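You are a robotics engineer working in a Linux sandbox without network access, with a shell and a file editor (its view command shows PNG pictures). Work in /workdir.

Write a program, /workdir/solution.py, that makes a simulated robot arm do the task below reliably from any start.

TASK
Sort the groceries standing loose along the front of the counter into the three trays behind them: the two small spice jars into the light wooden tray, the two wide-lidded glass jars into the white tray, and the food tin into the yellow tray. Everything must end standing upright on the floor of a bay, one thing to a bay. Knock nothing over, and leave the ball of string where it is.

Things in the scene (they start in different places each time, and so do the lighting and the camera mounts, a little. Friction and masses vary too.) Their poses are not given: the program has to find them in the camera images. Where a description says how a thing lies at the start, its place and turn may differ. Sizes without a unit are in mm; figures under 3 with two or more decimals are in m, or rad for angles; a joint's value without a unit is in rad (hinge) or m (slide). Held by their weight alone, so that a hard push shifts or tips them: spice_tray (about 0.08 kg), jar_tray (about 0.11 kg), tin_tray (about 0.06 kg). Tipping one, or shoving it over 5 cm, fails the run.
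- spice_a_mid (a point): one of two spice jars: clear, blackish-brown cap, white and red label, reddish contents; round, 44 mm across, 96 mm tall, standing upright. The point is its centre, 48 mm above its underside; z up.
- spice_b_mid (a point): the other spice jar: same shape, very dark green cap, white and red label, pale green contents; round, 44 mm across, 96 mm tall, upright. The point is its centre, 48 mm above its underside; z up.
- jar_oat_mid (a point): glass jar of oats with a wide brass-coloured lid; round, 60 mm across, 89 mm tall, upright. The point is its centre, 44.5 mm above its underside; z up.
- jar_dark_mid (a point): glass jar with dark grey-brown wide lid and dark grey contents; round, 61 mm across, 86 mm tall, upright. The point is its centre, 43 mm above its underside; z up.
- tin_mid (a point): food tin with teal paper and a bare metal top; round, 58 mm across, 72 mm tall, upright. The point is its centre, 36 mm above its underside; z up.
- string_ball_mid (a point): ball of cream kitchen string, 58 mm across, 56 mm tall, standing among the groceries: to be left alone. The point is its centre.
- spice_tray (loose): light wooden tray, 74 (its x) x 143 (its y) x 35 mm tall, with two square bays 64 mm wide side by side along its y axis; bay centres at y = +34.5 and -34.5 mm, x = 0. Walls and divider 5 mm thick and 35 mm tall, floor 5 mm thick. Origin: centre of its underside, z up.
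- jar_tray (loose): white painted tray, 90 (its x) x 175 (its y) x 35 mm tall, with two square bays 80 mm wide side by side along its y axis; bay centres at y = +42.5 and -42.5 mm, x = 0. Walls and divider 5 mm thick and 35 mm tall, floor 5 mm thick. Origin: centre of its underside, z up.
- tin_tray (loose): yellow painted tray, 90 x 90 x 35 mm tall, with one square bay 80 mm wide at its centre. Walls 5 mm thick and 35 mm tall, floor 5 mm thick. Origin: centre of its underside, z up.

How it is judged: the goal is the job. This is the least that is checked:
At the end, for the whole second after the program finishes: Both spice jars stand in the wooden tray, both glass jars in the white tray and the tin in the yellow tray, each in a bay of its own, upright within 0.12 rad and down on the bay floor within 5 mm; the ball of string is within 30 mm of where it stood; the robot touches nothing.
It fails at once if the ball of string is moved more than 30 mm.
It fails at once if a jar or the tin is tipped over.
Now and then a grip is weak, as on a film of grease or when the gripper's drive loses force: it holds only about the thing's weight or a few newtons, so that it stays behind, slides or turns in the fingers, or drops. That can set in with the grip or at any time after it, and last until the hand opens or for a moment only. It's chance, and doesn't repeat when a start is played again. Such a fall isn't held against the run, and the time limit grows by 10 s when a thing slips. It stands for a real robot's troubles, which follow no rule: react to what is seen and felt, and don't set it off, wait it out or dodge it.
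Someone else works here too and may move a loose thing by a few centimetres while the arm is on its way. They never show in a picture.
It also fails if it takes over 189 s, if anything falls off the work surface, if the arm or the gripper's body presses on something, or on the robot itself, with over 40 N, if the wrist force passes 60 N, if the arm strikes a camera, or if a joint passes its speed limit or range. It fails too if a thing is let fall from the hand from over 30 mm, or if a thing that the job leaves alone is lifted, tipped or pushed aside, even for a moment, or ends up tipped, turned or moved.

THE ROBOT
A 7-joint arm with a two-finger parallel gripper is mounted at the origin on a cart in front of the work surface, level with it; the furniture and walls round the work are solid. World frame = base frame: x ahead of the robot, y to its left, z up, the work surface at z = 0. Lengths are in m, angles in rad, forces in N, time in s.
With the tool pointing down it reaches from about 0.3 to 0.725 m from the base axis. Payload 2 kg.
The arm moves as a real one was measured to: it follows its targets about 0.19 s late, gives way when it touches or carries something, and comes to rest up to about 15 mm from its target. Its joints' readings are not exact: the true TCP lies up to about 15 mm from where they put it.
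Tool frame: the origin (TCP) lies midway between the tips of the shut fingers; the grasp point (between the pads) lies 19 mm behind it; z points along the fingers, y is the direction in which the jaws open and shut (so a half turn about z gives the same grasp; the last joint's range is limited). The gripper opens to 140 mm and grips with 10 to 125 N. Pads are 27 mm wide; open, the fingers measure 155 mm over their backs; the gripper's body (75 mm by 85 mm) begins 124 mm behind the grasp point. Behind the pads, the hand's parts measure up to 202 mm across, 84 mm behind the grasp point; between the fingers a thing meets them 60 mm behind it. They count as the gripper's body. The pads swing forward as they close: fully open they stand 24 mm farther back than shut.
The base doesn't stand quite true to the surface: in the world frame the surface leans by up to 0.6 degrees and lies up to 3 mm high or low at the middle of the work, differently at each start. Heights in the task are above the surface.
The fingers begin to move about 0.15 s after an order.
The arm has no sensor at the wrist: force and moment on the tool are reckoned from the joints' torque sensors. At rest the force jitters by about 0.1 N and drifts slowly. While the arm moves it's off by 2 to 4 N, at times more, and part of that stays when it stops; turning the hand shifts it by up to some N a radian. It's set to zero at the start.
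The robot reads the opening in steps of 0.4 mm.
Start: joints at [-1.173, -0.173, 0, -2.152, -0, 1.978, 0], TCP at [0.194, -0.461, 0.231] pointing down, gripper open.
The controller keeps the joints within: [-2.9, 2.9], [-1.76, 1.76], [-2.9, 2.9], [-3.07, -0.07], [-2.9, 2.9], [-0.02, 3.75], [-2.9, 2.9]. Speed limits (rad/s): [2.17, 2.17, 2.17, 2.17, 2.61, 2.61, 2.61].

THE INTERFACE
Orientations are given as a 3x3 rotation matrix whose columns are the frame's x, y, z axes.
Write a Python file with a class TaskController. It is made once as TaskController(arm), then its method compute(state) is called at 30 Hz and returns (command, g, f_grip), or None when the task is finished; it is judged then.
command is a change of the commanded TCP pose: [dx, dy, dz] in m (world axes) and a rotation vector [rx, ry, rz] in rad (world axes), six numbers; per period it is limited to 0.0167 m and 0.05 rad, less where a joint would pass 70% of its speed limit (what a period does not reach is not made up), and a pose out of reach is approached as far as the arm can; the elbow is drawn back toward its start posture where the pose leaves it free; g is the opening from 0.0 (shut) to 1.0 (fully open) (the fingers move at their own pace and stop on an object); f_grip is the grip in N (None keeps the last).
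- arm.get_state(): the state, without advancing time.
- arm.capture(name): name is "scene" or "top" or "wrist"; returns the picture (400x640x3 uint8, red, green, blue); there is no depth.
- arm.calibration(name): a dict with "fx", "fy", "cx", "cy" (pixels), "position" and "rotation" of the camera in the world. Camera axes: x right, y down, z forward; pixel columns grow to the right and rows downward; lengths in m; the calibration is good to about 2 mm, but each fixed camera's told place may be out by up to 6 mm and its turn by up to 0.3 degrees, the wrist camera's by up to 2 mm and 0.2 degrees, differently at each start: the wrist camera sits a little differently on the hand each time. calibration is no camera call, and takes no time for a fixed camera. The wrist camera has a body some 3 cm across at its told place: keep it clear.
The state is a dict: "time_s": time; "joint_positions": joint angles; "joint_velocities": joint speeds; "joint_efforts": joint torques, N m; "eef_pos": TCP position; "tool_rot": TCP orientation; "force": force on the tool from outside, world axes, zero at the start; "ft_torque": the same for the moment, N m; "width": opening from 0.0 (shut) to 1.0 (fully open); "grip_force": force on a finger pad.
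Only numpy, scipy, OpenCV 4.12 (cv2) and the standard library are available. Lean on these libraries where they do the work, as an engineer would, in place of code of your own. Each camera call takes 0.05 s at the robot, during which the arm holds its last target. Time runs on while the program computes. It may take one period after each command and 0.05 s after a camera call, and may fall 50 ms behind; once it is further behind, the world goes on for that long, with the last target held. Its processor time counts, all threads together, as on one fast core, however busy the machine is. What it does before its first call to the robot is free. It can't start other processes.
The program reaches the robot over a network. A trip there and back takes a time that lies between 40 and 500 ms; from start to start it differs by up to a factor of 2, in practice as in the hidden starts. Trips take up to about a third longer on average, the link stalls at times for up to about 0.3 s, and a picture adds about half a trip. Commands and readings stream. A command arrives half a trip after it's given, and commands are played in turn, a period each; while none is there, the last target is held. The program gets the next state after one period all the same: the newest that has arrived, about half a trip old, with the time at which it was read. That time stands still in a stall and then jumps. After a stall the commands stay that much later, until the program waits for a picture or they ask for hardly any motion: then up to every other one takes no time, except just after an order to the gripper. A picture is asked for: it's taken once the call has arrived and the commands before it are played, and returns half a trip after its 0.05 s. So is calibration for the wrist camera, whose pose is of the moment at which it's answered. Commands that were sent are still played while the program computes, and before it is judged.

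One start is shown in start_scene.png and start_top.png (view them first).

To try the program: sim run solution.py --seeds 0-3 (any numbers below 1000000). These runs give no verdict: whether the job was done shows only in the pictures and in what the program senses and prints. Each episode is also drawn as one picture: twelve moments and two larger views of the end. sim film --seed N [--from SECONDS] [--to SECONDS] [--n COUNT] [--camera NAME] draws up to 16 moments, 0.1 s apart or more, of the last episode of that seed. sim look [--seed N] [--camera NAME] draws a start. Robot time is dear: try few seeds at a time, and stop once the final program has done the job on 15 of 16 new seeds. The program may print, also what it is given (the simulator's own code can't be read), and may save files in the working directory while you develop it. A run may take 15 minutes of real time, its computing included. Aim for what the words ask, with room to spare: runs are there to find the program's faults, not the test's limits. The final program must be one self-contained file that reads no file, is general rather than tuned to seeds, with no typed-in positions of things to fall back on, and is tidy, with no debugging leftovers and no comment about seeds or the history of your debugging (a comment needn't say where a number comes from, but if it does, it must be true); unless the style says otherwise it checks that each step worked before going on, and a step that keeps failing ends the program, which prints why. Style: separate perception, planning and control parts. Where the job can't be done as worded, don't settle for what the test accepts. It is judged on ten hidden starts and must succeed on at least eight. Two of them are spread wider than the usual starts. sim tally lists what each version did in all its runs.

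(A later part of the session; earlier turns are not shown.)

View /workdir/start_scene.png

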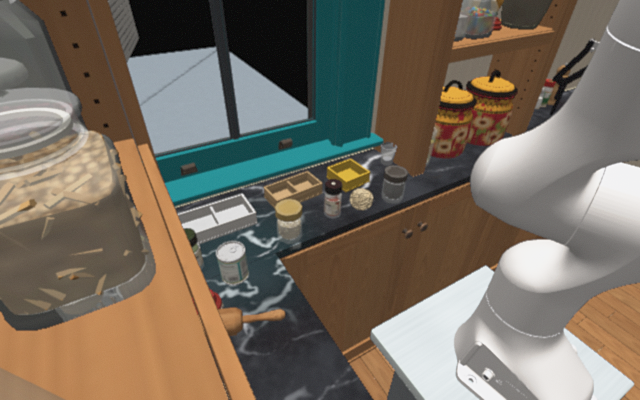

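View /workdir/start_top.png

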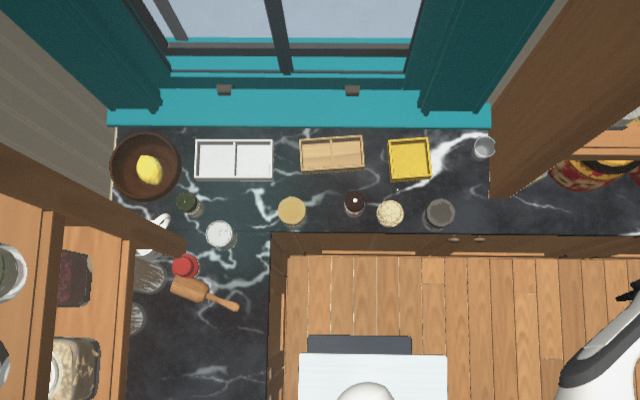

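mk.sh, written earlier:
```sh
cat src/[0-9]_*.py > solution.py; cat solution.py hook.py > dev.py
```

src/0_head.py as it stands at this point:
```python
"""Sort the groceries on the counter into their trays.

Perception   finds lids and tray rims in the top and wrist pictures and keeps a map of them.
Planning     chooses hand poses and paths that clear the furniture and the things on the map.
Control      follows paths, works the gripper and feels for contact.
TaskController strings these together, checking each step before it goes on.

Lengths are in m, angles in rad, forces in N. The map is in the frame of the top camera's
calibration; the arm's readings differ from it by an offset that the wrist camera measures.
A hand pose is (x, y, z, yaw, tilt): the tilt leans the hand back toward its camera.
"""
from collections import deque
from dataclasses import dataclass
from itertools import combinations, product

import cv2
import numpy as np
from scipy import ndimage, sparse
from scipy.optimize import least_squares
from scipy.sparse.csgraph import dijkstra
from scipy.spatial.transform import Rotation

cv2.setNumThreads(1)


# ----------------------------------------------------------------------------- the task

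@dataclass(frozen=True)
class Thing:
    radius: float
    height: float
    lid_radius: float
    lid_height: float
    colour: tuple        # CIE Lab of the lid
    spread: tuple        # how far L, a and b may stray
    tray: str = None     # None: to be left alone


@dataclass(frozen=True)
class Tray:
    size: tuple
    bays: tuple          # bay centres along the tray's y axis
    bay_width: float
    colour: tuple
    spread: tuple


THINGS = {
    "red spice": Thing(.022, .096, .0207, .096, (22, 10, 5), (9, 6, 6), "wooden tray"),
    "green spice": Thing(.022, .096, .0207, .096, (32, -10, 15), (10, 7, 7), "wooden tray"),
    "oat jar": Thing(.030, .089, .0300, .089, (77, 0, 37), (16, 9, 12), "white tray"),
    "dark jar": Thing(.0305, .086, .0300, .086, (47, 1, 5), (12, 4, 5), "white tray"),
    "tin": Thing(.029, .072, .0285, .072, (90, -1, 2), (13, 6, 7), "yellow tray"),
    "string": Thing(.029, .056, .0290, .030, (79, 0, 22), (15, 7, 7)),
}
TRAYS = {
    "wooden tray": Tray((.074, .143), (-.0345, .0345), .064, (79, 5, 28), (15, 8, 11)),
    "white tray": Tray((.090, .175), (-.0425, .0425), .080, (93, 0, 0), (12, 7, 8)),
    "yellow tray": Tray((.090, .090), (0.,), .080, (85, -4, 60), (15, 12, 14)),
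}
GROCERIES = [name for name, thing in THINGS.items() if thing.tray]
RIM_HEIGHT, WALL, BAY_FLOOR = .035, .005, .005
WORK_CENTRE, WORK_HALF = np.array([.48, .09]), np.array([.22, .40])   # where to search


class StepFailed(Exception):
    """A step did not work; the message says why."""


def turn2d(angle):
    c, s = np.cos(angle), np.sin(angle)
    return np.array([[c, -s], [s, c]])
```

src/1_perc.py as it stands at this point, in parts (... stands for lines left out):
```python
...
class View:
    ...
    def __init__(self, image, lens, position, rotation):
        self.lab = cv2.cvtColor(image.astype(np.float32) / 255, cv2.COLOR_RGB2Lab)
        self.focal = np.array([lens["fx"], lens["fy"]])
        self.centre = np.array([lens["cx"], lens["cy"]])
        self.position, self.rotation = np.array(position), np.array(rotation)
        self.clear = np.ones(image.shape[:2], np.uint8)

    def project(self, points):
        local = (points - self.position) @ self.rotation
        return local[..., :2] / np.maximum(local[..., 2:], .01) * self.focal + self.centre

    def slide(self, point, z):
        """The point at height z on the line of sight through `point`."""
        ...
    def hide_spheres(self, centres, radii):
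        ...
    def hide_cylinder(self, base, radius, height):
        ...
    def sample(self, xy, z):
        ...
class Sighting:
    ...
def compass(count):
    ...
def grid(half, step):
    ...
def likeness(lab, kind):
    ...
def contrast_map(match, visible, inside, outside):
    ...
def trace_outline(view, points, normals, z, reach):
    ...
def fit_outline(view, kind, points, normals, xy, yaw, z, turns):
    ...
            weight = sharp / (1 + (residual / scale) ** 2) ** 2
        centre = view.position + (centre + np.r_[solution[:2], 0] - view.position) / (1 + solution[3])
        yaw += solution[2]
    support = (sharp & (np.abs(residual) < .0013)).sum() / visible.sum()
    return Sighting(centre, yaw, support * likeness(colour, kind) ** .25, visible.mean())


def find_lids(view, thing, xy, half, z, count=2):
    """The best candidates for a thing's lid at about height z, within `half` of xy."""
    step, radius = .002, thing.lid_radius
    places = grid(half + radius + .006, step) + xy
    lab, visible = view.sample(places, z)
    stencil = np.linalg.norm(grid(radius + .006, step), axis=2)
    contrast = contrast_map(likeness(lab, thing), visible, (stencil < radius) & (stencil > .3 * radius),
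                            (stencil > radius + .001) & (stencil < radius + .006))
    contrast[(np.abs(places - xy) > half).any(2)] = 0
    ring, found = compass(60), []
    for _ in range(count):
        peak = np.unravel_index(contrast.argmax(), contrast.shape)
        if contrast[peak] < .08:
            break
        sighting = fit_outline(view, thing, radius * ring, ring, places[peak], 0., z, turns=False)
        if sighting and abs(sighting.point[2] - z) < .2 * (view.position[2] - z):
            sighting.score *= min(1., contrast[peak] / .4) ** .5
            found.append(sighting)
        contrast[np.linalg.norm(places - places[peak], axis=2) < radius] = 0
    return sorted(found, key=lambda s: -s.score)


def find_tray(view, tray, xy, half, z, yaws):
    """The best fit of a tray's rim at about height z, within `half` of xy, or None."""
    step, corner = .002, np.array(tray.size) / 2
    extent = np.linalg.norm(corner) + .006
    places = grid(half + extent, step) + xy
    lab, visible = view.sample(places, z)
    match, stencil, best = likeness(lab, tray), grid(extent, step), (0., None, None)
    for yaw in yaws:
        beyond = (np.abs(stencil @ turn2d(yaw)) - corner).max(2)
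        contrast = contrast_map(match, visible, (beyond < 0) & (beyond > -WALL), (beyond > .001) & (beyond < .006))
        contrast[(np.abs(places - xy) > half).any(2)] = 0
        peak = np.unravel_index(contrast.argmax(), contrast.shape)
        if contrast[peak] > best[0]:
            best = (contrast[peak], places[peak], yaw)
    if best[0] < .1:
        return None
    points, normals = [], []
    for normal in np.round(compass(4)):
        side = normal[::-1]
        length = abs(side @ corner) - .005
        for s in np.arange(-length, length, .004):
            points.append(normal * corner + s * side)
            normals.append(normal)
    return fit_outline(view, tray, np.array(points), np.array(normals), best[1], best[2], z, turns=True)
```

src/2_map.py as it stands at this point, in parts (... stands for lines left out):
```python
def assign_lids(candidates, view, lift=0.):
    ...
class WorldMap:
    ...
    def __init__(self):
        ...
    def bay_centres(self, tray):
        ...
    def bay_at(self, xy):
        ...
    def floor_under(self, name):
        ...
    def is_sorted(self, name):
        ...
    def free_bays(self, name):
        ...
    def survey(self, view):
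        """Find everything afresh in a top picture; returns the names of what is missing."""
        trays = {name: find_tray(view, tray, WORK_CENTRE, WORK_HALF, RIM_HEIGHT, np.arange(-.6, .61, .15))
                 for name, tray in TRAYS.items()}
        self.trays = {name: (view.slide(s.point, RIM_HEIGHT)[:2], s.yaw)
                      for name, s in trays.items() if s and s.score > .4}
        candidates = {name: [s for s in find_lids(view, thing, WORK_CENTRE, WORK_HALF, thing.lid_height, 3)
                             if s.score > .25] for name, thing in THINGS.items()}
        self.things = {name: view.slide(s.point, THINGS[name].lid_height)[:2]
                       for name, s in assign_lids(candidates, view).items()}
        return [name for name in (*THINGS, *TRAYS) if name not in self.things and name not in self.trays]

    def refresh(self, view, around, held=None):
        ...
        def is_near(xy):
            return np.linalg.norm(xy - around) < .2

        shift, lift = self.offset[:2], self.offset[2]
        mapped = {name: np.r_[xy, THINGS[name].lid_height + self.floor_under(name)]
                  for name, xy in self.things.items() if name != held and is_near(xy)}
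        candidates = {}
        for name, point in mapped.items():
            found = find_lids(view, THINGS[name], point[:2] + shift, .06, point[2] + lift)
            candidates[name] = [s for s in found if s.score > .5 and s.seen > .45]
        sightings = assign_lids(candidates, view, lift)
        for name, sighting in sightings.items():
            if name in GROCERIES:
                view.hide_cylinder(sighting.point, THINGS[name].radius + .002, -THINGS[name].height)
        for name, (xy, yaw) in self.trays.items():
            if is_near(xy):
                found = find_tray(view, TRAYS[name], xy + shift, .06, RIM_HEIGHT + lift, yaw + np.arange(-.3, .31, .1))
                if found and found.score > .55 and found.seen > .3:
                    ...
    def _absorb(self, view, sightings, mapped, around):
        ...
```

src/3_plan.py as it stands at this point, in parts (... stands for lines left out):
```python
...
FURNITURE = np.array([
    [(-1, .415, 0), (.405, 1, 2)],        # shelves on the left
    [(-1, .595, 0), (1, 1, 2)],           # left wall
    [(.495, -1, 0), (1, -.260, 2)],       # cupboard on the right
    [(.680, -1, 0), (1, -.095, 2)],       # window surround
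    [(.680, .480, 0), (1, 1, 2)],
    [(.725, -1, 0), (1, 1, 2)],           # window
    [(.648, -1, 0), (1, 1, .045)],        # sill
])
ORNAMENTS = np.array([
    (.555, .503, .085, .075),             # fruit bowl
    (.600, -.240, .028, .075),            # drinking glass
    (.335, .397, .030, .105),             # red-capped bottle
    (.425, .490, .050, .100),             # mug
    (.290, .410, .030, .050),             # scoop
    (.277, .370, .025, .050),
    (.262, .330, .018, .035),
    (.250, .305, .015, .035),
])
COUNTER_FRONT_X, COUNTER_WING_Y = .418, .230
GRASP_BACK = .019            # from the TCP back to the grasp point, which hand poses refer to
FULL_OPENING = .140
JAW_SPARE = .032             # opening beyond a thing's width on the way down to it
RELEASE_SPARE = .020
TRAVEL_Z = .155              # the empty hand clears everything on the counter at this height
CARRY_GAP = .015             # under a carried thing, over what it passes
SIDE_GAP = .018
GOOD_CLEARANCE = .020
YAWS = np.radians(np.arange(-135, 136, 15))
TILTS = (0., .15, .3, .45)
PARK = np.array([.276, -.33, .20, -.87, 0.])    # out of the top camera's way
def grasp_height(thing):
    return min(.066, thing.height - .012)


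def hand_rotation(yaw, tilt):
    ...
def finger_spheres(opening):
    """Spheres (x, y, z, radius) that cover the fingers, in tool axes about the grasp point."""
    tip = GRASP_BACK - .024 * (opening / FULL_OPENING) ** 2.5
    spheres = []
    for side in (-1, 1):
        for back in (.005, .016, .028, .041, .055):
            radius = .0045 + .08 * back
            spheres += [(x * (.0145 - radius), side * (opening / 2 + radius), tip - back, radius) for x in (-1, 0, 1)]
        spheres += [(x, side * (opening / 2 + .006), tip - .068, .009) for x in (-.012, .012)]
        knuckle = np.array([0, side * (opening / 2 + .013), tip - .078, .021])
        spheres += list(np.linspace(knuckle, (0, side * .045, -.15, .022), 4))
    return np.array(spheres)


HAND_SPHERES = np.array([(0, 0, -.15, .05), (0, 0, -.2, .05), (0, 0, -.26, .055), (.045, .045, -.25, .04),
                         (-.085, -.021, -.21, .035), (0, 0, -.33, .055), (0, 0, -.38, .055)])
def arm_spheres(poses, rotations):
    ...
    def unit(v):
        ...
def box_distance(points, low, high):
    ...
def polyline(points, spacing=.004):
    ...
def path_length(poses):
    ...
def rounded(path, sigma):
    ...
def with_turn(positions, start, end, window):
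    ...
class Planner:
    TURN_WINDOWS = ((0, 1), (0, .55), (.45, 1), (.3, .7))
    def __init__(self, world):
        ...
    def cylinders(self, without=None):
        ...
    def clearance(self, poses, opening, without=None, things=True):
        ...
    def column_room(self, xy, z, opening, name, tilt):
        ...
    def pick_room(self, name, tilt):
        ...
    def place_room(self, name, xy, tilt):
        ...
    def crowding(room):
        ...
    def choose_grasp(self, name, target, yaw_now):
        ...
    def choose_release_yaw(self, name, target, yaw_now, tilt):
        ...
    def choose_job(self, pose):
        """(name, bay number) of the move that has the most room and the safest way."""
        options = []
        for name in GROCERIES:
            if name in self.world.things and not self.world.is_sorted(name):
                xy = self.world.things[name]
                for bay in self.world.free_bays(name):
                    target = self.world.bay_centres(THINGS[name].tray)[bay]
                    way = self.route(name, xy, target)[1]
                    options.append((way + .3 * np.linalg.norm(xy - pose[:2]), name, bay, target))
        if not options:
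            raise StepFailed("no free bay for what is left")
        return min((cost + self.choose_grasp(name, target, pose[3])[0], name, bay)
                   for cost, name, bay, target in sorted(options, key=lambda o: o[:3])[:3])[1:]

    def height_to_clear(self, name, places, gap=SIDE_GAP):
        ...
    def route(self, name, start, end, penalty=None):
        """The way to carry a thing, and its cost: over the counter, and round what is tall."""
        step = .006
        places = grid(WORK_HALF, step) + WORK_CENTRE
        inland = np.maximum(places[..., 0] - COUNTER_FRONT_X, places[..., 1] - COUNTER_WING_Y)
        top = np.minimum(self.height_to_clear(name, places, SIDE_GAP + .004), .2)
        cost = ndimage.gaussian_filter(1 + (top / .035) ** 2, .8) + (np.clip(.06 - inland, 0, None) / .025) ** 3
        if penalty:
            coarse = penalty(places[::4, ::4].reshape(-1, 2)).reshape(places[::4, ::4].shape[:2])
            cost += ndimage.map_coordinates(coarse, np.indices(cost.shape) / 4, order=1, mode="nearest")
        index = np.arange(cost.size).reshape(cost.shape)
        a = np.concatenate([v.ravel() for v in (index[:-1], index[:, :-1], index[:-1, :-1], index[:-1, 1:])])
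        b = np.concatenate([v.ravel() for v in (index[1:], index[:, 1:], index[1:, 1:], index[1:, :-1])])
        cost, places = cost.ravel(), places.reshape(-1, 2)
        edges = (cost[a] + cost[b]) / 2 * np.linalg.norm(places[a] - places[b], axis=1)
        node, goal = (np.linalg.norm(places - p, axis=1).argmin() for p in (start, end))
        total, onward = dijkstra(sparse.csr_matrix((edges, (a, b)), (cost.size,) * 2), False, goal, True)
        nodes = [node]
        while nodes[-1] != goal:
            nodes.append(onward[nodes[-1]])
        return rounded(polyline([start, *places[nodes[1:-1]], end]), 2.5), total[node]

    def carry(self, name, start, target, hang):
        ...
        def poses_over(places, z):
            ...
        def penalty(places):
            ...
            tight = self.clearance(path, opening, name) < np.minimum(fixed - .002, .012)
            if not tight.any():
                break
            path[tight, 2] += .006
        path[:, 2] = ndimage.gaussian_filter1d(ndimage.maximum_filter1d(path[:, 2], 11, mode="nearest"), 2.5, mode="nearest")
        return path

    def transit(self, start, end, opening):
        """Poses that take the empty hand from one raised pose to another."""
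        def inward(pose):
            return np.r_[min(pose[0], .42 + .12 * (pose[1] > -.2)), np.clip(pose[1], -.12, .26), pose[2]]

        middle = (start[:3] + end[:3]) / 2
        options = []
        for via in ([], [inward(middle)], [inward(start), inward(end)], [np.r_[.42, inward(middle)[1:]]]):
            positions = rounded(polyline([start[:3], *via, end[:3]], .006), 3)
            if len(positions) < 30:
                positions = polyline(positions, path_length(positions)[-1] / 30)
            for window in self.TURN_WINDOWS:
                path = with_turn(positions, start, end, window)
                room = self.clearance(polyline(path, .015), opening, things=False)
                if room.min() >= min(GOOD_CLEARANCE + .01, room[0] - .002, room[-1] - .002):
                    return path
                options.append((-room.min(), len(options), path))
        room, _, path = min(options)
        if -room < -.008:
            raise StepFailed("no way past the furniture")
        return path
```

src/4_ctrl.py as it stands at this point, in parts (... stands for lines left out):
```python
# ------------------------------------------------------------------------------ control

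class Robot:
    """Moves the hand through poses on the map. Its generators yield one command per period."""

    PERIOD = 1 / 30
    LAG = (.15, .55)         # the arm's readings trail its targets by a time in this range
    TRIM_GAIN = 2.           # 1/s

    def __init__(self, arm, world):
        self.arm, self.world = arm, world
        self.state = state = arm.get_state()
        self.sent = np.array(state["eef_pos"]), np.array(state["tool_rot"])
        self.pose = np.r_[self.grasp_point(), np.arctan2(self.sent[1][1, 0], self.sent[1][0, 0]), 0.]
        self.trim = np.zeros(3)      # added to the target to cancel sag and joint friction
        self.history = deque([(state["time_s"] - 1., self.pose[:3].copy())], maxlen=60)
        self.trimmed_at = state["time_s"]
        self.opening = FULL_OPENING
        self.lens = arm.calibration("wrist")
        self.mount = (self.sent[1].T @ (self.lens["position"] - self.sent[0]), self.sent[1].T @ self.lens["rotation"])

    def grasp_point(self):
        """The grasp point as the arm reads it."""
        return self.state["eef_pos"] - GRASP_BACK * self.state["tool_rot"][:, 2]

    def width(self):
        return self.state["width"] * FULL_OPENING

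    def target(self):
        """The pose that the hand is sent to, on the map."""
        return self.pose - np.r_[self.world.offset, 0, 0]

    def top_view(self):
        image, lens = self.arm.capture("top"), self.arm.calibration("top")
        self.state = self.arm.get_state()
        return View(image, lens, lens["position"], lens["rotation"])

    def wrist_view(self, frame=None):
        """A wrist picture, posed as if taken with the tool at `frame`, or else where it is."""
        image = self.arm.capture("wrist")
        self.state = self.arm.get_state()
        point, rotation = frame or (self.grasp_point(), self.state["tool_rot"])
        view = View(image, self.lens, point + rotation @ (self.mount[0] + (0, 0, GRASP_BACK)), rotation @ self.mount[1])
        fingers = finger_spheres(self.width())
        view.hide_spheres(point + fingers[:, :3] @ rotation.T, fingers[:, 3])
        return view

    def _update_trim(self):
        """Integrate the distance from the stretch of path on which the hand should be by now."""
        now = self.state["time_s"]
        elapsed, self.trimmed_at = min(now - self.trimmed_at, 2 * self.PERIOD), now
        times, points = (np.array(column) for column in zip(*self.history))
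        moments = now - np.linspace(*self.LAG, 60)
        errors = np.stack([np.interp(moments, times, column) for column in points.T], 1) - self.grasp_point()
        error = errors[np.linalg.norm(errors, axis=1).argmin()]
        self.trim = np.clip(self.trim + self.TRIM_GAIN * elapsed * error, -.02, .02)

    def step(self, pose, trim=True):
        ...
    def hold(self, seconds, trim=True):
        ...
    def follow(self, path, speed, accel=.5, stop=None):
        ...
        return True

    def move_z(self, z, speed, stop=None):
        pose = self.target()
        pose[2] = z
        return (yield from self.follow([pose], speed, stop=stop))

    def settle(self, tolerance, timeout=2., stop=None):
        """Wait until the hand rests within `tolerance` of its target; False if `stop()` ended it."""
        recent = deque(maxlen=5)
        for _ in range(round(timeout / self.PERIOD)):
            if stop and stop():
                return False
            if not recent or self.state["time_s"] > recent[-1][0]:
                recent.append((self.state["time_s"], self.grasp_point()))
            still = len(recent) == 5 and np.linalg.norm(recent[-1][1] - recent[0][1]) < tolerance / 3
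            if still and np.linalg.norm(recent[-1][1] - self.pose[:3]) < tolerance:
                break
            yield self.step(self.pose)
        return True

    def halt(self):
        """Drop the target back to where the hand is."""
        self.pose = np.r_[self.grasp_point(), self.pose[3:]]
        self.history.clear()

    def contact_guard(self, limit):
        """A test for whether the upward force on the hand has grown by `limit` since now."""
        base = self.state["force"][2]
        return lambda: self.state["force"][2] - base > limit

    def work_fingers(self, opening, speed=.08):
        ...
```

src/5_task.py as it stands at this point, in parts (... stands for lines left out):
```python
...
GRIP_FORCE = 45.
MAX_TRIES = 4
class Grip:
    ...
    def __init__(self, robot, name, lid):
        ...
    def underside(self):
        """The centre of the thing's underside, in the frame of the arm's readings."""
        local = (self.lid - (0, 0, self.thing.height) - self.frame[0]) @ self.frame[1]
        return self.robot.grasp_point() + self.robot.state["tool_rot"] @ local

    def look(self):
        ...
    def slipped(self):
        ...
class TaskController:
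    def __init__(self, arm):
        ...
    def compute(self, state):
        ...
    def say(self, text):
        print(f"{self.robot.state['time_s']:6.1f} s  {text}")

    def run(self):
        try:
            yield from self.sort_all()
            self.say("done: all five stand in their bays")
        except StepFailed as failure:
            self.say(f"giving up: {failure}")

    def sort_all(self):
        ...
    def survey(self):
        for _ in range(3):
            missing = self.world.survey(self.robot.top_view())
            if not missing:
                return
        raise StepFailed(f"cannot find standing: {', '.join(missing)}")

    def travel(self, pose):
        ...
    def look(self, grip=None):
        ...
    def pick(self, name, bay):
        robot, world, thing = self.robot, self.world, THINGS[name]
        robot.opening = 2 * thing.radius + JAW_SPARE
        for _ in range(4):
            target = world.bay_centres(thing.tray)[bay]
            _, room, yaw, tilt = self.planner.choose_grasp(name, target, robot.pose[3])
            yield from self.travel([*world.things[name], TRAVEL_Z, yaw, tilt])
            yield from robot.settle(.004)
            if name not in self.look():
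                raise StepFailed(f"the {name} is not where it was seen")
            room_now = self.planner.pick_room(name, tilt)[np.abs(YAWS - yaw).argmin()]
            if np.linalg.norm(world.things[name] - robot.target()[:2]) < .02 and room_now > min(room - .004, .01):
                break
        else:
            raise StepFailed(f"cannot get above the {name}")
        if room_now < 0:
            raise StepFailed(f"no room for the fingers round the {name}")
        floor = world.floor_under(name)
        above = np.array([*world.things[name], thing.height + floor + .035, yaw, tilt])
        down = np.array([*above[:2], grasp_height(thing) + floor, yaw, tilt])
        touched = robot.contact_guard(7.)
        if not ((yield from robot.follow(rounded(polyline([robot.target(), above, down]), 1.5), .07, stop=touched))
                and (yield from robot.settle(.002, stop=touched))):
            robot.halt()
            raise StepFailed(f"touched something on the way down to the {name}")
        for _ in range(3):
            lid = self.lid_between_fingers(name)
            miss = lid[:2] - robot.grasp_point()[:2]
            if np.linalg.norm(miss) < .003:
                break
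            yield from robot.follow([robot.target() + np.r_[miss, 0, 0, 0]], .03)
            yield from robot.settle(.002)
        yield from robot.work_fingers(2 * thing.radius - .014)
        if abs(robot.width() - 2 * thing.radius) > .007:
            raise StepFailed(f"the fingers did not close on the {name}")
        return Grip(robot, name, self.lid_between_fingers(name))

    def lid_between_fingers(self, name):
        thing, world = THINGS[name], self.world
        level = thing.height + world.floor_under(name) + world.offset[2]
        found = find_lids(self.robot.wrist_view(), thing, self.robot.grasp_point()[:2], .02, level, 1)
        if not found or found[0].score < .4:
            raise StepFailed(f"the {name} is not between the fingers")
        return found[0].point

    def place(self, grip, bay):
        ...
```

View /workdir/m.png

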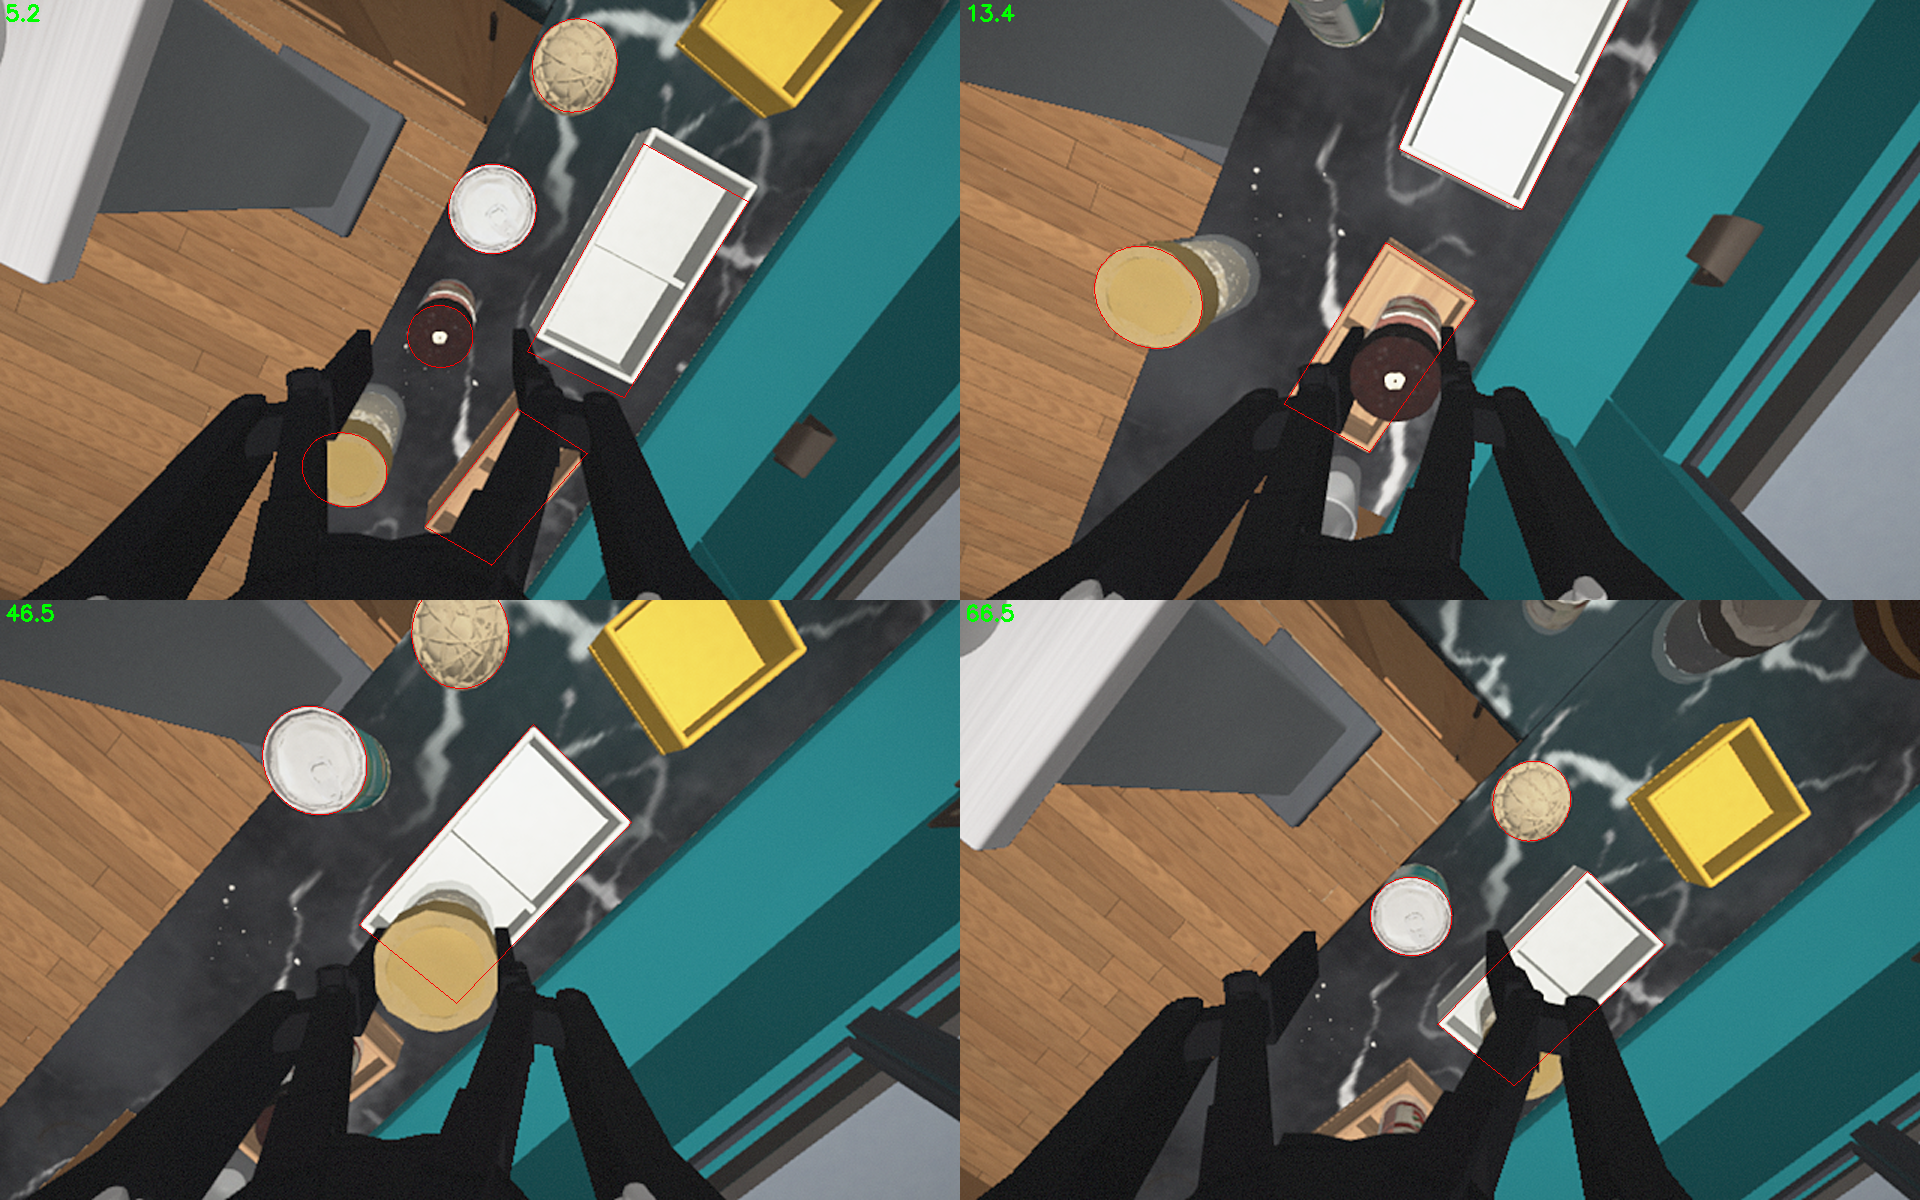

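```bash
cd /workdir; python3 - <<'E'
s=open('src/0_head.py').read()
s=s.replace("from collections import deque\n","from collections import deque\nfrom copy import copy\n")
open('src/0_head.py','w').write(s)

s=open('src/1_perc.py').read()
a=s.index("def find_tray(")
s=s[:a]+'''def tray_resemblance(view, tray, sighting):
    """Correlation of the picture with a tray whose rim and floor are lit and whose walls are not."""
    corner, turn = np.array(tray.size) / 2, turn2d(sighting.yaw)
    local = grid(corner + .016, .002)
    lab, visible = view.sample(local @ turn.T + sighting.point[:2], sighting.point[2])
    eye = view.position - sighting.point
    on_floor = local + (local - eye[:2] @ turn) * (RIM_HEIGHT - BAY_FLOOR) / eye[2]
    lit = (np.abs(local) < corner).all(2)
    for y in tray.bays:
        in_bay = [np.abs(p - (0, y)).max(2) < tray.bay_width / 2 for p in (local, on_floor)]
        lit &= ~in_bay[0] | in_bay[1]
    a, b = (v[visible] - v[visible].mean() for v in (likeness(lab, tray), lit))
    return max(0., a @ b / np.sqrt((a @ a) * (b @ b) + 1e-9))


def find_tray(view, tray, xy, half, z, yaws):
    """The best fit of a tray's rim at about height z, within `half` of xy, or None."""
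    step, corner = .002, np.array(tray.size) / 2
    extent = np.linalg.norm(corner) + .006
    places = grid(half + extent, step) + xy
    lab, visible = view.sample(places, z)
    match, stencil, contrast = likeness(lab, tray), grid(extent, step), []
    for yaw in yaws:
        beyond = (np.abs(stencil @ turn2d(yaw)) - corner).max(2)
        contrast.append(contrast_map(match, visible, (beyond < 0) & (beyond > -WALL), (beyond > .001) & (beyond < .008)))
    best_yaw, contrast = np.argmax(contrast, 0), np.max(contrast, 0)
    contrast[(np.abs(places - xy) > half).any(2)] = 0
    points, normals = [], []
    for normal in np.round(compass(4)):
        side = normal[::-1]
        length = abs(side @ corner) - .005
        for s in np.arange(-length, length, .004):
            points.append(normal * corner + s * side)
            normals.append(normal)
    found = []
    for _ in range(4):
        peak = np.unravel_index(contrast.argmax(), contrast.shape)
        if contrast[peak] < .1:
            break
        sighting = fit_outline(view, tray, np.array(points), np.array(normals), places[peak], yaws[best_yaw[peak]], z, True)
        if sighting:
            sighting.score *= tray_resemblance(view, tray, sighting)
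            found.append(sighting)
        contrast[np.linalg.norm(places - places[peak], axis=2) < .007] = 0
    return max(found, key=lambda s: s.score, default=None)


'''
s=s.replace('''    ring, found = compass(60), []
''','''    found = []
''').replace("sighting = fit_outline(view, thing, radius * ring, ring, places[peak], 0., z, turns=False)","sighting = fit_lid(view, thing, places[peak], z)")
s=s.replace('''def find_lids(''','''def fit_lid(view, thing, xy, z):
    ring = compass(60)
    return fit_outline(view, thing, thing.lid_radius * ring, ring, xy, 0., z, turns=False)


def find_lids(''')
s=s.replace('''    def project(self''','''    def moved(self, source, target):
        """The same picture, posed as if the frame `source` had been at `target`; frames are (point, rotation)."""
        view, turn = copy(self), target[1] @ source[1].T
        view.position, view.rotation = target[0] + turn @ (self.position - source[0]), turn @ self.rotation
        return view

    def project(self''')
open('src/1_perc.py','w').write(s)

s=open('src/2_map.py').read()
s=s.replace("s and s.score > .4}","s and s.score > .3}").replace("found.score > .55 and found.seen > .3","found.score > .45 and found.seen > .3").replace("yaw + np.arange(-.3, .31, .1)","yaw + np.arange(-.24, .25, .12)")
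s=s.replace("< .2\n","< .22\n")
open('src/2_map.py','w').write(s)

s=open('src/3_plan.py').read()
s=s.replace("return min(.066, thing.height - .012)","return max(thing.height - .025, .057)")
s=s.replace("""        spheres += list(np.linspace(knuckle, (0, side * .045, -.15, .022), 4))""","""        spheres += list(np.linspace(knuckle, (0, side * .045, -.15, .022), 4))
        spheres += list(np.linspace((0, side * opening / 2, tip - .085, .017), (0, side * .012, -.135, .02), 3))""")
s=s.replace("""        top = np.minimum(self.height_to_clear(name, places, SIDE_GAP + .004), .2)
        cost = ndimage.gaussian_filter(1 + (top / .035) ** 2, .8) + (np.clip(.06 - inland, 0, None) / .025) ** 3
""","""        top = np.minimum(self.height_to_clear(name, places, SIDE_GAP + .004), .2)
        cost = 1 + (top / .035) ** 3 + 7 * (self.height_to_clear(name, places, .003) > 0)
        cost = ndimage.gaussian_filter(cost, .8) + (np.clip(.06 - inland, 0, None) / .02) ** 3
""")
s=s.replace("over the counter, and round what is tall","over bare counter, and round what is tall")
s=s.replace("options.append((way + .3 *","options.append((.7 * way + .3 *")
s=s.replace('''    def transit(self''','''    def nearest_landing(self, name, xy):
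        """(xy, floor height) of the nearest place where a thing can be stood: bare counter or a free bay."""
        places = grid(.12, .004).reshape(-1, 2) + xy
        inland = np.maximum(places[:, 0] - COUNTER_FRONT_X, places[:, 1] - COUNTER_WING_Y)
        bare = places[(self.height_to_clear(name, places, .005) == 0) & (inland > THINGS[name].radius - .005)]
        options = [(np.linalg.norm(p - xy), p, 0.) for p in bare]
        for number in self.world.free_bays(name):
            centre = self.world.bay_centres(THINGS[name].tray)[number]
            options.append((np.linalg.norm(centre - xy) - .01, centre, BAY_FLOOR))
        for _, place, floor in sorted(options, key=lambda option: option[0]):
            if self.height_to_clear(name, np.linspace(xy, place, 12)[2:], .004).max() <= max(
                    RIM_HEIGHT, self.height_to_clear(name, xy, .004)):
                return place, floor
        raise StepFailed(f"nowhere to put down the {name}")

    def transit(self''')
open('src/3_plan.py','w').write(s)

s=open('src/4_ctrl.py').read()
a=s.index("    def wrist_view(");b=s.index("    def _update_trim")
s=s[:a]+'''    def wrist_view(self):
        image = self.arm.capture("wrist")
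        self.state = self.arm.get_state()
        point, rotation = self.frame()
        view = View(image, self.lens, self.state["eef_pos"] + rotation @ self.mount[0], rotation @ self.mount[1])
        fingers = finger_spheres(self.width())
        view.hide_spheres(point + fingers[:, :3] @ rotation.T, fingers[:, 3])
        return view

'''+s[b:]
s=s.replace('''    def width(self):''','''    def frame(self):
        return self.grasp_point(), np.array(self.state["tool_rot"])

    def width(self):''')
s=s.replace('''        self.trim = np.clip(self.trim + self.TRIM_GAIN * elapsed * error, -.02, .02)''','''        error *= max(0., 1 - .0007 / (np.linalg.norm(error) + 1e-9))
        self.trim = np.clip(self.trim + self.TRIM_GAIN * elapsed * error, -.02, .02)''')
s=s.replace("TRIM_GAIN = 2. ","TRIM_GAIN = 2.5")
s=s.replace("        self.opening = FULL_OPENING\n","        self.opening, self.grip_force = FULL_OPENING, GRIP_FORCE\n")
s=s.replace("class Robot:","GRIP_FORCE, HARD_GRIP_FORCE = 45., 110.\n\n\nclass Robot:")
s=s.replace('''    def settle(self''','''    def lower(self, z, speed, stop):
        """Go straight down, slowing while the hand is off its line; False if `stop()` ended it."""
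        goal, pace = z + self.world.offset[2], .01
        while self.pose[2] > goal:
            if stop():
                return False
            astray = np.linalg.norm(self.grasp_point()[:2] - self.pose[:2])
            pace = min(pace + .08 * self.PERIOD, np.interp(astray, (.002, .005), (speed, .008)))
            yield self.step(np.r_[self.pose[:2], max(goal, self.pose[2] - pace * self.PERIOD), self.pose[3:]])
        return True

    def shift(self, xy, speed, stop=None):
        return (yield from self.follow([self.target() + np.r_[xy, 0, 0, 0]], speed, stop=stop))

    def settle(self''')
s=s.replace('''        """Drop the target back to where the hand is."""
        self.pose = np.r_[self.grasp_point(), self.pose[3:]]''','''        """Stop pressing down: draw the target back to the height that the hand is at."""
        self.pose = np.r_[self.pose[:2], self.grasp_point()[2], self.pose[3:]]''')
s=s.replace('''        base = self.state["force"][2]
        return lambda: self.state["force"][2] - base > limit''','''        base, recent = self.state["force"][2], deque([0.], maxlen=2)

        def touched():
            recent.append(self.state["force"][2] - base)
            return min(recent) > limit
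        return touched''')
open('src/4_ctrl.py','w').write(s)
E
cat > src/5_task.py <<'E'
class Grip:
    """A thing in the hand, watched through the pad force and the wrist camera."""

    LOOK_EVERY = .35
    SLIP = .004

    def __init__(self, robot, name, lid):
        self.robot, self.name, self.thing = robot, name, THINGS[name]
        self.frame = robot.frame()       # the hand's pose when it took hold; the lid is kept in this frame
        self.first_lid = self.lid = lid
        self.width = robot.width()
        self.looked_at = robot.state["time_s"]
        self.unseen = 0

    def underside(self):
        """The centre of the thing's underside, in the frame of the arm's readings."""
        point, rotation = self.robot.frame()
        return point + rotation @ self.frame[1].T @ (self.lid - (0, 0, self.thing.height) - self.frame[0])

    def hang(self):
        """How far the underside is below the grasp point."""
        return self.frame[0][2] - self.lid[2] + self.thing.height

    def look(self):
        """Find the lid in a new wrist picture; returns the picture with the thing masked out."""
        view = self.robot.wrist_view()
        self.looked_at = self.robot.state["time_s"]
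        in_hand = view.moved(self.robot.frame(), self.frame)
        found = [fit_lid(in_hand, self.thing, self.lid[:2], self.lid[2])]
        if not found[0] or found[0].score < .6:
            for drop in (0, .018, .036):
                found += find_lids(in_hand, self.thing, self.first_lid[:2], .015, self.first_lid[2] - drop, 1)
        best = max(filter(None, found), key=lambda s: s.score, default=None)
        if best and best.score > .35:
            self.lid, self.unseen = best.point, 0
        else:
            self.unseen += 1
        view.hide_cylinder(self.underside(), self.thing.radius + .003, self.thing.height)
        return view

    def is_gone(self):
        return self.robot.width() < self.width - .005

    def is_failing(self):
        return (self.is_gone() or self.robot.state["grip_force"] < .7 * GRIP_FORCE or self.unseen > 1
                or np.linalg.norm(self.lid - self.first_lid) > self.SLIP)

    def watch(self):
        """Like is_failing, with a fresh look when one is due."""
        if not self.is_failing() and self.robot.state["time_s"] - self.looked_at > self.LOOK_EVERY:
            self.look()
        return self.is_failing()


E
cat > src/6_job.py <<'E'
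# ------------------------------------------------------------------------------ the job

MAX_TRIES = 6


class TaskController:
    def __init__(self, arm):
        self.world = WorldMap()
        self.planner = Planner(self.world)
        self.robot = Robot(arm, self.world)
        self.script = self.run()

    def compute(self, state):
        if state["time_s"] >= self.robot.state["time_s"]:
            self.robot.state = state
        command = next(self.script, None)
        if command is None:
            return None
        return command, float(np.clip(self.robot.opening / FULL_OPENING, 0, 1)), self.robot.grip_force

    def say(self, text):
        print(f"{self.robot.state['time_s']:6.1f} s  {text}")

    def run(self):
        try:
            yield from self.sort_all()
            self.say("done: all five stand in their bays")
        except StepFailed as failure:
            self.say(f"giving up: {failure}")

    def all_sorted(self):
        return all(map(self.world.is_sorted, GROCERIES))

    def sort_all(self):
        tries = dict.fromkeys(GROCERIES, 0)
        self.survey()
        while not self.all_sorted():
            name, bay = self.planner.choose_job(self.robot.target())
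            tries[name] += 1
            if tries[name] > MAX_TRIES:
                raise StepFailed(f"{MAX_TRIES} tries did not get the {name} into its tray")
            try:
                grip = yield from self.pick(name, bay)
                yield from self.deliver(grip, bay)
            except StepFailed as failure:
                self.say(str(failure))
            in_sight = yield from self.withdraw(name)
            if in_sight and self.world.is_sorted(name):
                self.say(f"the {name} stands in the {THINGS[name].tray}")
            if not in_sight or self.all_sorted():
                yield from self.travel(PARK)
                yield from self.robot.settle(.02)
                self.survey()

    def survey(self):
        for _ in range(3):
            missing = self.world.survey(self.robot.top_view())
            if not missing:
                return
        raise StepFailed(f"cannot find standing: {', '.join(missing)}")

    def travel(self, pose):
        path = self.planner.transit(self.robot.target(), np.array(pose), self.robot.opening)
        yield from self.robot.follow(path, .28)

    def look(self, grip=None):
        view = grip.look() if grip else self.robot.wrist_view()
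        return self.world.refresh(view, self.robot.target()[:2], grip and grip.name)

    def sees_standing(self, name):
        """Look whether the thing's lid is at the height that it has when it stands on the floor."""
        sighting = self.look().get(name)
        level = THINGS[name].height + self.world.floor_under(name) + self.world.offset[2]
        return bool(sighting) and abs(sighting.point[2] - level) < .012

    def withdraw(self, name):
        """Let go and rise; returns whether the thing is then seen standing."""
        robot, opening = self.robot, 2 * THINGS[name].radius + RELEASE_SPARE
        robot.grip_force = GRIP_FORCE
        if robot.opening < opening:
            yield from robot.work_fingers(opening)
        yield from robot.move_z(max(TRAVEL_Z, robot.target()[2]), .1)
        yield from robot.settle(.008)
        return self.sees_standing(name)

    def pick(self, name, bay):
        robot, world, thing = self.robot, self.world, THINGS[name]
        yield from self.hover_over(name, bay)
        floor, touched = world.floor_under(name), robot.contact_guard(6.)
        above = np.r_[world.things[name], thing.height + floor + .035, robot.pose[3:]]
        if not ((yield from robot.follow([above], .07, stop=touched))
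                and (yield from robot.lower(grasp_height(thing) + floor, .06, touched))
                and (yield from robot.settle(.003, stop=touched))):
            robot.halt()
            raise StepFailed(f"touched something on the way down to the {name}")
        for _ in range(2):
            miss = self.lid_between_fingers(name)[:2] - robot.grasp_point()[:2]
            if np.linalg.norm(miss) < .0035:
                break
            yield from robot.shift(miss, .03)
            yield from robot.settle(.0025)
        yield from robot.work_fingers(2 * thing.radius - .011)
        if abs(robot.width() - 2 * thing.radius) > .006:
            raise StepFailed(f"the fingers did not close on the {name}")
        return Grip(robot, name, self.lid_between_fingers(name))

    def hover_over(self, name, bay):
        robot, world, thing = self.robot, self.world, THINGS[name]
        robot.opening = 2 * thing.radius + JAW_SPARE
        for _ in range(4):
            _, room, yaw, tilt = self.planner.choose_grasp(name, world.bay_centres(thing.tray)[bay], robot.pose[3])
            yield from self.travel([*world.things[name], TRAVEL_Z, yaw, tilt])
            yield from robot.settle(.005)
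            if not self.sees_standing(name):
                raise StepFailed(f"the {name} does not stand where it was seen")
            room_now = self.planner.pick_room(name, tilt)[np.abs(YAWS - yaw).argmin()]
            if np.linalg.norm(world.things[name] - robot.target()[:2]) < .02 and room_now > min(room - .004, .01):
                if room_now < -.006:
                    raise StepFailed(f"no room for the hand round the {name}")
                return
        raise StepFailed(f"cannot get above the {name}")

    def lid_between_fingers(self, name):
        thing, world = THINGS[name], self.world
        level = thing.height + world.floor_under(name) + world.offset[2]
        for _ in range(2):
            view, xy = self.robot.wrist_view(), self.robot.grasp_point()[:2]
            found = filter(None, [fit_lid(view, thing, xy, level), *find_lids(view, thing, xy, .02, level)])
            best = max(found, key=lambda s: s.score, default=None)
            if best and best.score > .4:
                return best.point
        raise StepFailed(f"the {name} is not between the fingers")

    def deliver(self, grip, bay):
        """Take the thing to its bay; if the grip fails or the way is barred, stand it somewhere near."""
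        try:
            yield from self.carry(grip, bay)
            yield from self.insert(grip, bay)
        except StepFailed:
            yield from self.put_down(grip)
            raise
        finally:
            self.world.things[grip.name] = grip.underside()[:2] - self.world.offset[:2]

    def check(self, grip):
        if grip.is_failing():
            raise StepFailed(f"the grip on the {grip.name} failed")

    def carry(self, grip, bay):
        """Lift the thing and take it to above its bay, in legs with a look round between them."""
        robot, name = self.robot, grip.name
        self.check(grip)
        yield from robot.move_z(robot.target()[2] + .018, .06, grip.is_failing)
        yield from robot.hold(.1)
        for _ in range(12):
            self.check(grip)
            self.look(grip)
            self.check(grip)
            path = self.planner.carry(name, robot.target(), self.world.bay_centres(grip.thing.tray)[bay], grip.hang())
            if path[0, 2] > robot.target()[2] + .003:
                yield from robot.move_z(path[0, 2], .08, grip.is_failing)
                yield from robot.hold(.15)
                self.check(grip)
            bare = self.planner.height_to_clear(name, path[:, :2], .003) == 0
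            along = path_length(path[:, :2])
            stops = np.flatnonzero(bare & (along > .16) & (along < along[-1] - .08))

            def stop():
                over_bare = bare[np.linalg.norm(path[:, :2] - robot.target()[:2], axis=1).argmin()]
                overdue = robot.state["time_s"] - grip.looked_at > 2.5 * grip.LOOK_EVERY
                return grip.watch() if over_bare or overdue else grip.is_failing()

            yield from robot.follow(path[:stops[0]] if len(stops) else path, .15, stop=stop)
            if not len(stops):
                return
        raise StepFailed(f"the {name} does not get to its tray")

    def insert(self, grip, bay):
        """Line the thing up just above its bay and lower it to the floor."""
        robot, world, tray = self.robot, self.world, grip.thing.tray
        for _ in range(6):
            yield from robot.settle(.005, 1., grip.is_failing)
            self.check(grip)
            seen = tray in self.look(grip)
            self.check(grip)
            if not seen:
                raise StepFailed(f"cannot see the {tray}")
            miss = world.bay_centres(tray)[bay] + world.offset[:2] - grip.underside()[:2]
            if np.linalg.norm(miss) > .015:
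                yield from self.carry(grip, bay)
                continue
            aim = np.r_[robot.grasp_point()[:2] + miss - world.offset[:2], robot.target()[2:]]
            if aim[2] > RIM_HEIGHT + grip.hang() + .011 or np.linalg.norm(miss) > .004:
                aim[2] = RIM_HEIGHT + grip.hang() + .008
                yield from robot.follow([aim], .03, stop=grip.is_failing)
                continue
            yield from robot.follow([aim], .03)
            if (yield from self.stand(grip, BAY_FLOOR)):
                return
            self.say(f"the {grip.name} did not go down into its bay")
            yield from robot.move_z(RIM_HEIGHT + grip.hang() + CARRY_GAP, .05)
        raise StepFailed(f"cannot line up the {grip.name} with its bay")

    def stand(self, grip, floor, speed=.035):
        """Lower the thing until it touches; returns whether it is then down on the floor."""
        robot, touched = self.robot, self.robot.contact_guard(4.)
        if ((yield from robot.lower(floor + grip.hang() + .006, speed, touched))
                and (yield from robot.lower(floor + grip.hang() - .007, .02, touched))):
            yield from robot.settle(.002, .4, touched)
        robot.halt()
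        yield from robot.hold(.1, trim=False)
        grip.look()
        height = grip.underside()[2] - self.world.offset[2] - floor
        self.say(f"[dev] down at {height*1e3:.1f} {touched()} hang {grip.hang()*1e3:.1f}")
        return grip.is_gone() or height < .009

    def put_down(self, grip):
        """Squeeze, and stand the thing on the nearest free spot."""
        robot, world = self.robot, self.world
        robot.grip_force = HARD_GRIP_FORCE
        for _ in range(3):
            if grip.is_gone():
                return
            here = robot.pose[:2] + (grip.underside() - robot.grasp_point())[:2] - world.offset[:2]
            place, floor = self.planner.nearest_landing(grip.name, here)
            self.say(f"[dev] put down {(grip.lid-grip.first_lid)*1e3} gf {robot.state['grip_force']:.0f} unseen {grip.unseen} move {(place-here)*1e3} floor {floor}")
            if robot.target()[2] - grip.hang() < floor + .005:
                place = here
            if np.linalg.norm(place - here) > .005:
                top = self.planner.height_to_clear(grip.name, np.linspace(here, place, 12), .002).max()
                if robot.target()[2] - grip.hang() < top + .006:
                    yield from robot.move_z(top + .006 + grip.hang(), .04, grip.is_gone)
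                yield from robot.shift(place - here, .06, grip.is_gone)
                yield from robot.settle(.005, .6, grip.is_gone)
            if grip.is_gone() or (yield from self.stand(grip, floor, .08)):
                return
            self.look(grip)
E
sh mk.sh; python3 t2.py | cut -c1-250 | head -14; sim run dev.py --seeds 2-5
```

```text
0 [] 1.4 1.4 | red y -59> -59 t0.00 r48/34/27/28 h 49 | oat y -59> -59 t0.00 r39/48/43/27 h 49 | tin y -59> -59 t0.00 r50/44/31/31 h 49 | dar y  90>  90 t0.30 r31/19/27/26 h 70 | gre y  59> -89 t0.00 r33/20/22/23 h 70  23
1 [] 1.2 1.4 | oat y -59> -45 t0.00 r56/27/28/22 h 49 | gre y -45> -45 t0.00 r36/36/36/40 h 49 | tin y   0>   0 t0.00 r33/21/22/22 h 49 | dar y -59> -59 t0.00 r22/25/20/18 h 49 | red y 105> 105 t0.15 r20/26/31/31 h 49  42
2 [] 1.2 1.4 | oat y -45> -45 t0.00 r58/45/59/20 h 49 | gre y  75>  75 t0.30 r22/22/30/29 h 49 | red y  75>  75 t0.00 r29/29/29/32 h 49 | tin y -14> -14 t0.15 r43/49/33/19 h 49 | dar y -29> -59 t0.00 r31/28/26/21 h 49  51
3 [] 1.2 1.5 | red y -59> -59 t0.00 r32/28/26/40 h 49 | gre y -59> -59 t0.15 r27/27/26/20 h 49 | dar y -59> -59 t0.00 r42/52/39/29 h 86 | tin y -59> -15 t0.00 r43/19/37/22 h 59 | oat y  90>  45 t0.15 r35/21/24/19 h 70  32
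4 [] 1.3 1.4 | red y -59> -59 t0.00 r48/54/35/35 h 49 | gre y  29> 104 t0.15 r35/24/ 5/23 h 49 | oat y  90>  90 t0.00 r23/23/23/28 h 49 | dar y  59>  59 t0.00 r29/29/29/32 h 49 | tin y -14> -14 t0.00 r53/30/23/23 h 71  23
5 [] 1.2 1.5 | tin y -29> -29 t0.00 r54/20/27/20 h 49 | gre y -29> -29 t0.00 r49/56/32/31 h 49 | dar y -29> -29 t0.00 r32/22/31/52 h 49 | red y  75> -89 t0.45 r23/21/33/23 h 70 | oat y -59>  59 t0.15 r23/25/19/24 h 70  26
6 [] 1.2 1.4 | red y -59> -59 t0.00 r37/38/37/26 h 49 | oat y -29> -29 t0.00 r35/29/46/25 h 49 | tin y -29> -29 t0.00 r50/31/36/34 h 49 | dar y -45> -45 t0.00 r58/47/10/14 h 49 | gre y -14> -59 t0.00 r27/21/23/22 h 49  33
7 [] 1.2 1.3 | red y -59> -59 t0.15 r28/28/28/24 h 49 | tin y -29> -29 t0.00 r23/54/32/21 h 49 | oat y  90>  90 t0.15 r37/17/27/23 h 49 | gre y  90>  90 t0.00 r44/40/26/21 h 49 | dar y  90>  60 t0.45 r11/11/21/21 h 49  49
8 [] 1.2 1.3 | dar y -59> -59 t0.00 r52/45/34/34 h 49 | tin y -59> -59 t0.00 r34/45/47/26 h 49 | gre y -29> -29 t0.00 r45/72/32/20 h 49 | oat y -59> -59 t0.00 r43/77/30/27 h 49 | red y  90>  60 t0.15 r47/23/23/17 h 49  34
9 [] 1.1 1.3 | dar y -59> -59 t0.00 r61/37/47/25 h 49 | red y -45> -45 t0.00 r49/94/30/20 h 70 | oat y -45> -45 t0.00 r30/37/25/20 h 70 | tin y 105> 105 t0.45 r25/17/23/42 h 49 | gre y  90> -59 t0.15 r43/22/27/18 h 70  16
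10 [] 1.1 1.3 | red y -59> -59 t0.00 r48/44/38/26 h 49 | oat y  75>  75 t0.30 r24/18/26/20 h 49 | tin y  14>  14 t0.00 r51/78/29/24 h 71 | dar y -45> -45 t0.15 r21/21/21/15 h 49 | gre y -14> -59 t0.00 r24/24/22/20 h 70  36
11 [] 1.1 1.4 | gre y -59> -59 t0.00 r48/53/45/30 h 49 | tin y -59> -59 t0.00 r43/43/48/34 h 71 | oat y   0>   0 t0.15 r26/26/28/62 h 70 | red y  59>  59 t0.00 r46/77/ 6/22 h 70 | dar y  90>  75 t0.00 r21/21/20/20 h 70  20
12 [] 1.1 1.3 | red y -75> -75 t0.00 r32/32/21/24 h 86 | oat y -75> -75 t0.00 r13/115/69/35 h 49 | gre y -75> -75 t0.00 r48/28/29/21 h 49 | tin y -75> -75 t0.00 r42/27/26/25 h 49 | dar y -29> -59 t0.00 r31/31/27/25 h 49  55
13 [] 1.2 1.4 | dar y -59> -59 t0.00 r61/47/50/42 h 49 | oat y -75> -75 t0.00 r27/27/18/29 h 49 | red y -75> -75 t0.00 r45/39/40/36 h 86 | tin y -14> -14 t0.00 r49/48/42/24 h 49 | gre y  75> -89 t0.45 r34/27/32/23 h 70  31
seed 2: stopped at 10.06 s: the program stopped with an error, or used up its computing time (10.06 s, 1.67 s of it while the program computed)
  peaks (forces smoothed over 0.04 s; joint_speed as a share of its limit): {'wrist_N': 4.53, 'joint_speed': 0.22}
  printed:
    Traceback (most recent call last):
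      File "/workdir/dev.py", line 1152, in compute
        r=super().compute(state)
      File "/workdir/dev.py", line 905, in compute
        command = next(self.script, None)
      File "/workdir/dev.py", line 915, in run
        yield from self.sort_all()
      File "/workdir/dev.py", line 933, in sort_all
        yield from self.deliver(grip, bay)
      File "/workdir/dev.py", line 1026, in deliver
        yield from self.carry(grip, bay)
      File "/workdir/dev.py", line 1046, in carry
        self.look(grip)
        ~~~~~~~~~^^^^^^
      File "/workdir/dev.py", line 1145, in look
        r=super().look(*a,**k)
      File "/workdir/dev.py", line 956, in look
        view = grip.look() if grip else self.robot.wrist_view()
               ~~~~~~~~~^^
      File "/workdir/dev.py", line 1163, in _look
        r=_gl(s,*a); _GL.append((s.robot.state['time_s'],s.name,None if s.lid_now is None else s.lid_now-s.lid)); return r
                                                                        ^^^^^^^^^
    AttributeError: 'Grip' object has no attribute 'lid_now'
seed 3: ran (56.9 s, 4.83 s of it while the program computed)
  peaks (forces smoothed over 0.04 s; joint_speed as a share of its limit): {'wrist_N': 3.89, 'joint_speed': 0.37}; upsets: ['spice_a was moved 25 mm at 4.3 s']
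  printed:
       6.4 s  [dev] red spice moved [-10.6  23.8]
      12.8 s  the red spice is not between the fingers
      20.6 s  the red spice is not between the fingers
      29.1 s  the red spice is not between the fingers
      36.9 s  the red spice is not between the fingers
      44.9 s  the red spice is not between the fingers
      52.8 s  the red spice is not between the fingers
      55.1 s  giving up: 6 tries did not get the red spice into its tray
    [dev] log /workdir/d/run_490353.pkl
seed 4: ran (59.84 s, 7.28 s of it while the program computed)
  peaks (forces smoothed over 0.04 s; joint_speed as a share of its limit): {'wrist_N': 4.0, 'joint_speed': 0.31}
  printed:
      14.2 s  the red spice is not between the fingers
      17.4 s  the red spice does not stand where it was seen
      26.4 s  the red spice does not stand where it was seen
      40.4 s  the red spice is not between the fingers
      47.9 s  the red spice is not between the fingers
      55.6 s  the red spice is not between the fingers
      58.0 s  giving up: 6 tries did not get the red spice into its tray
    [dev] log /workdir/d/run_490002.pkl
seed 5: stopped at 10.42 s: the program stopped with an error, or used up its computing time (10.42 s, 1.82 s of it while the program computed)
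  peaks (forces smoothed over 0.04 s; joint_speed as a share of its limit): {'wrist_N': 4.71, 'joint_speed': 0.23}
  printed:
    Traceback (most recent call last):
      File "/workdir/dev.py", line 1152, in compute
        r=super().compute(state)
      File "/workdir/dev.py", line 905, in compute
        command = next(self.script, None)
      File "/workdir/dev.py", line 915, in run
        yield from self.sort_all()
      File "/workdir/dev.py", line 933, in sort_all
        yield from self.deliver(grip, bay)
      File "/workdir/dev.py", line 1026, in deliver
        yield from self.carry(grip, bay)
      File "/workdir/dev.py", line 1046, in carry
        self.look(grip)
        ~~~~~~~~~^^^^^^
      File "/workdir/dev.py", line 1145, in look
        r=super().look(*a,**k)
      File "/workdir/dev.py", line 956, in look
        view = grip.look() if grip else self.robot.wrist_view()
               ~~~~~~~~~^^
      File "/workdir/dev.py", line 1163, in _look
        r=_gl(s,*a); _GL.append((s.robot.state['time_s'],s.name,None if s.lid_now is None else s.lid_now-s.lid)); return r
                                                                        ^^^^^^^^^
    AttributeError: 'Grip' object has no attribute 'lid_now'
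seed 2 drawn, picture: /workdir/pics/film_8_2.png
seed 3 drawn, picture: /workdir/pics/film_8_3.png
seed 4 drawn, picture: /workdir/pics/film_8_4.png
seed 5 drawn, picture: /workdir/pics/film_8_5.png
4 run
```

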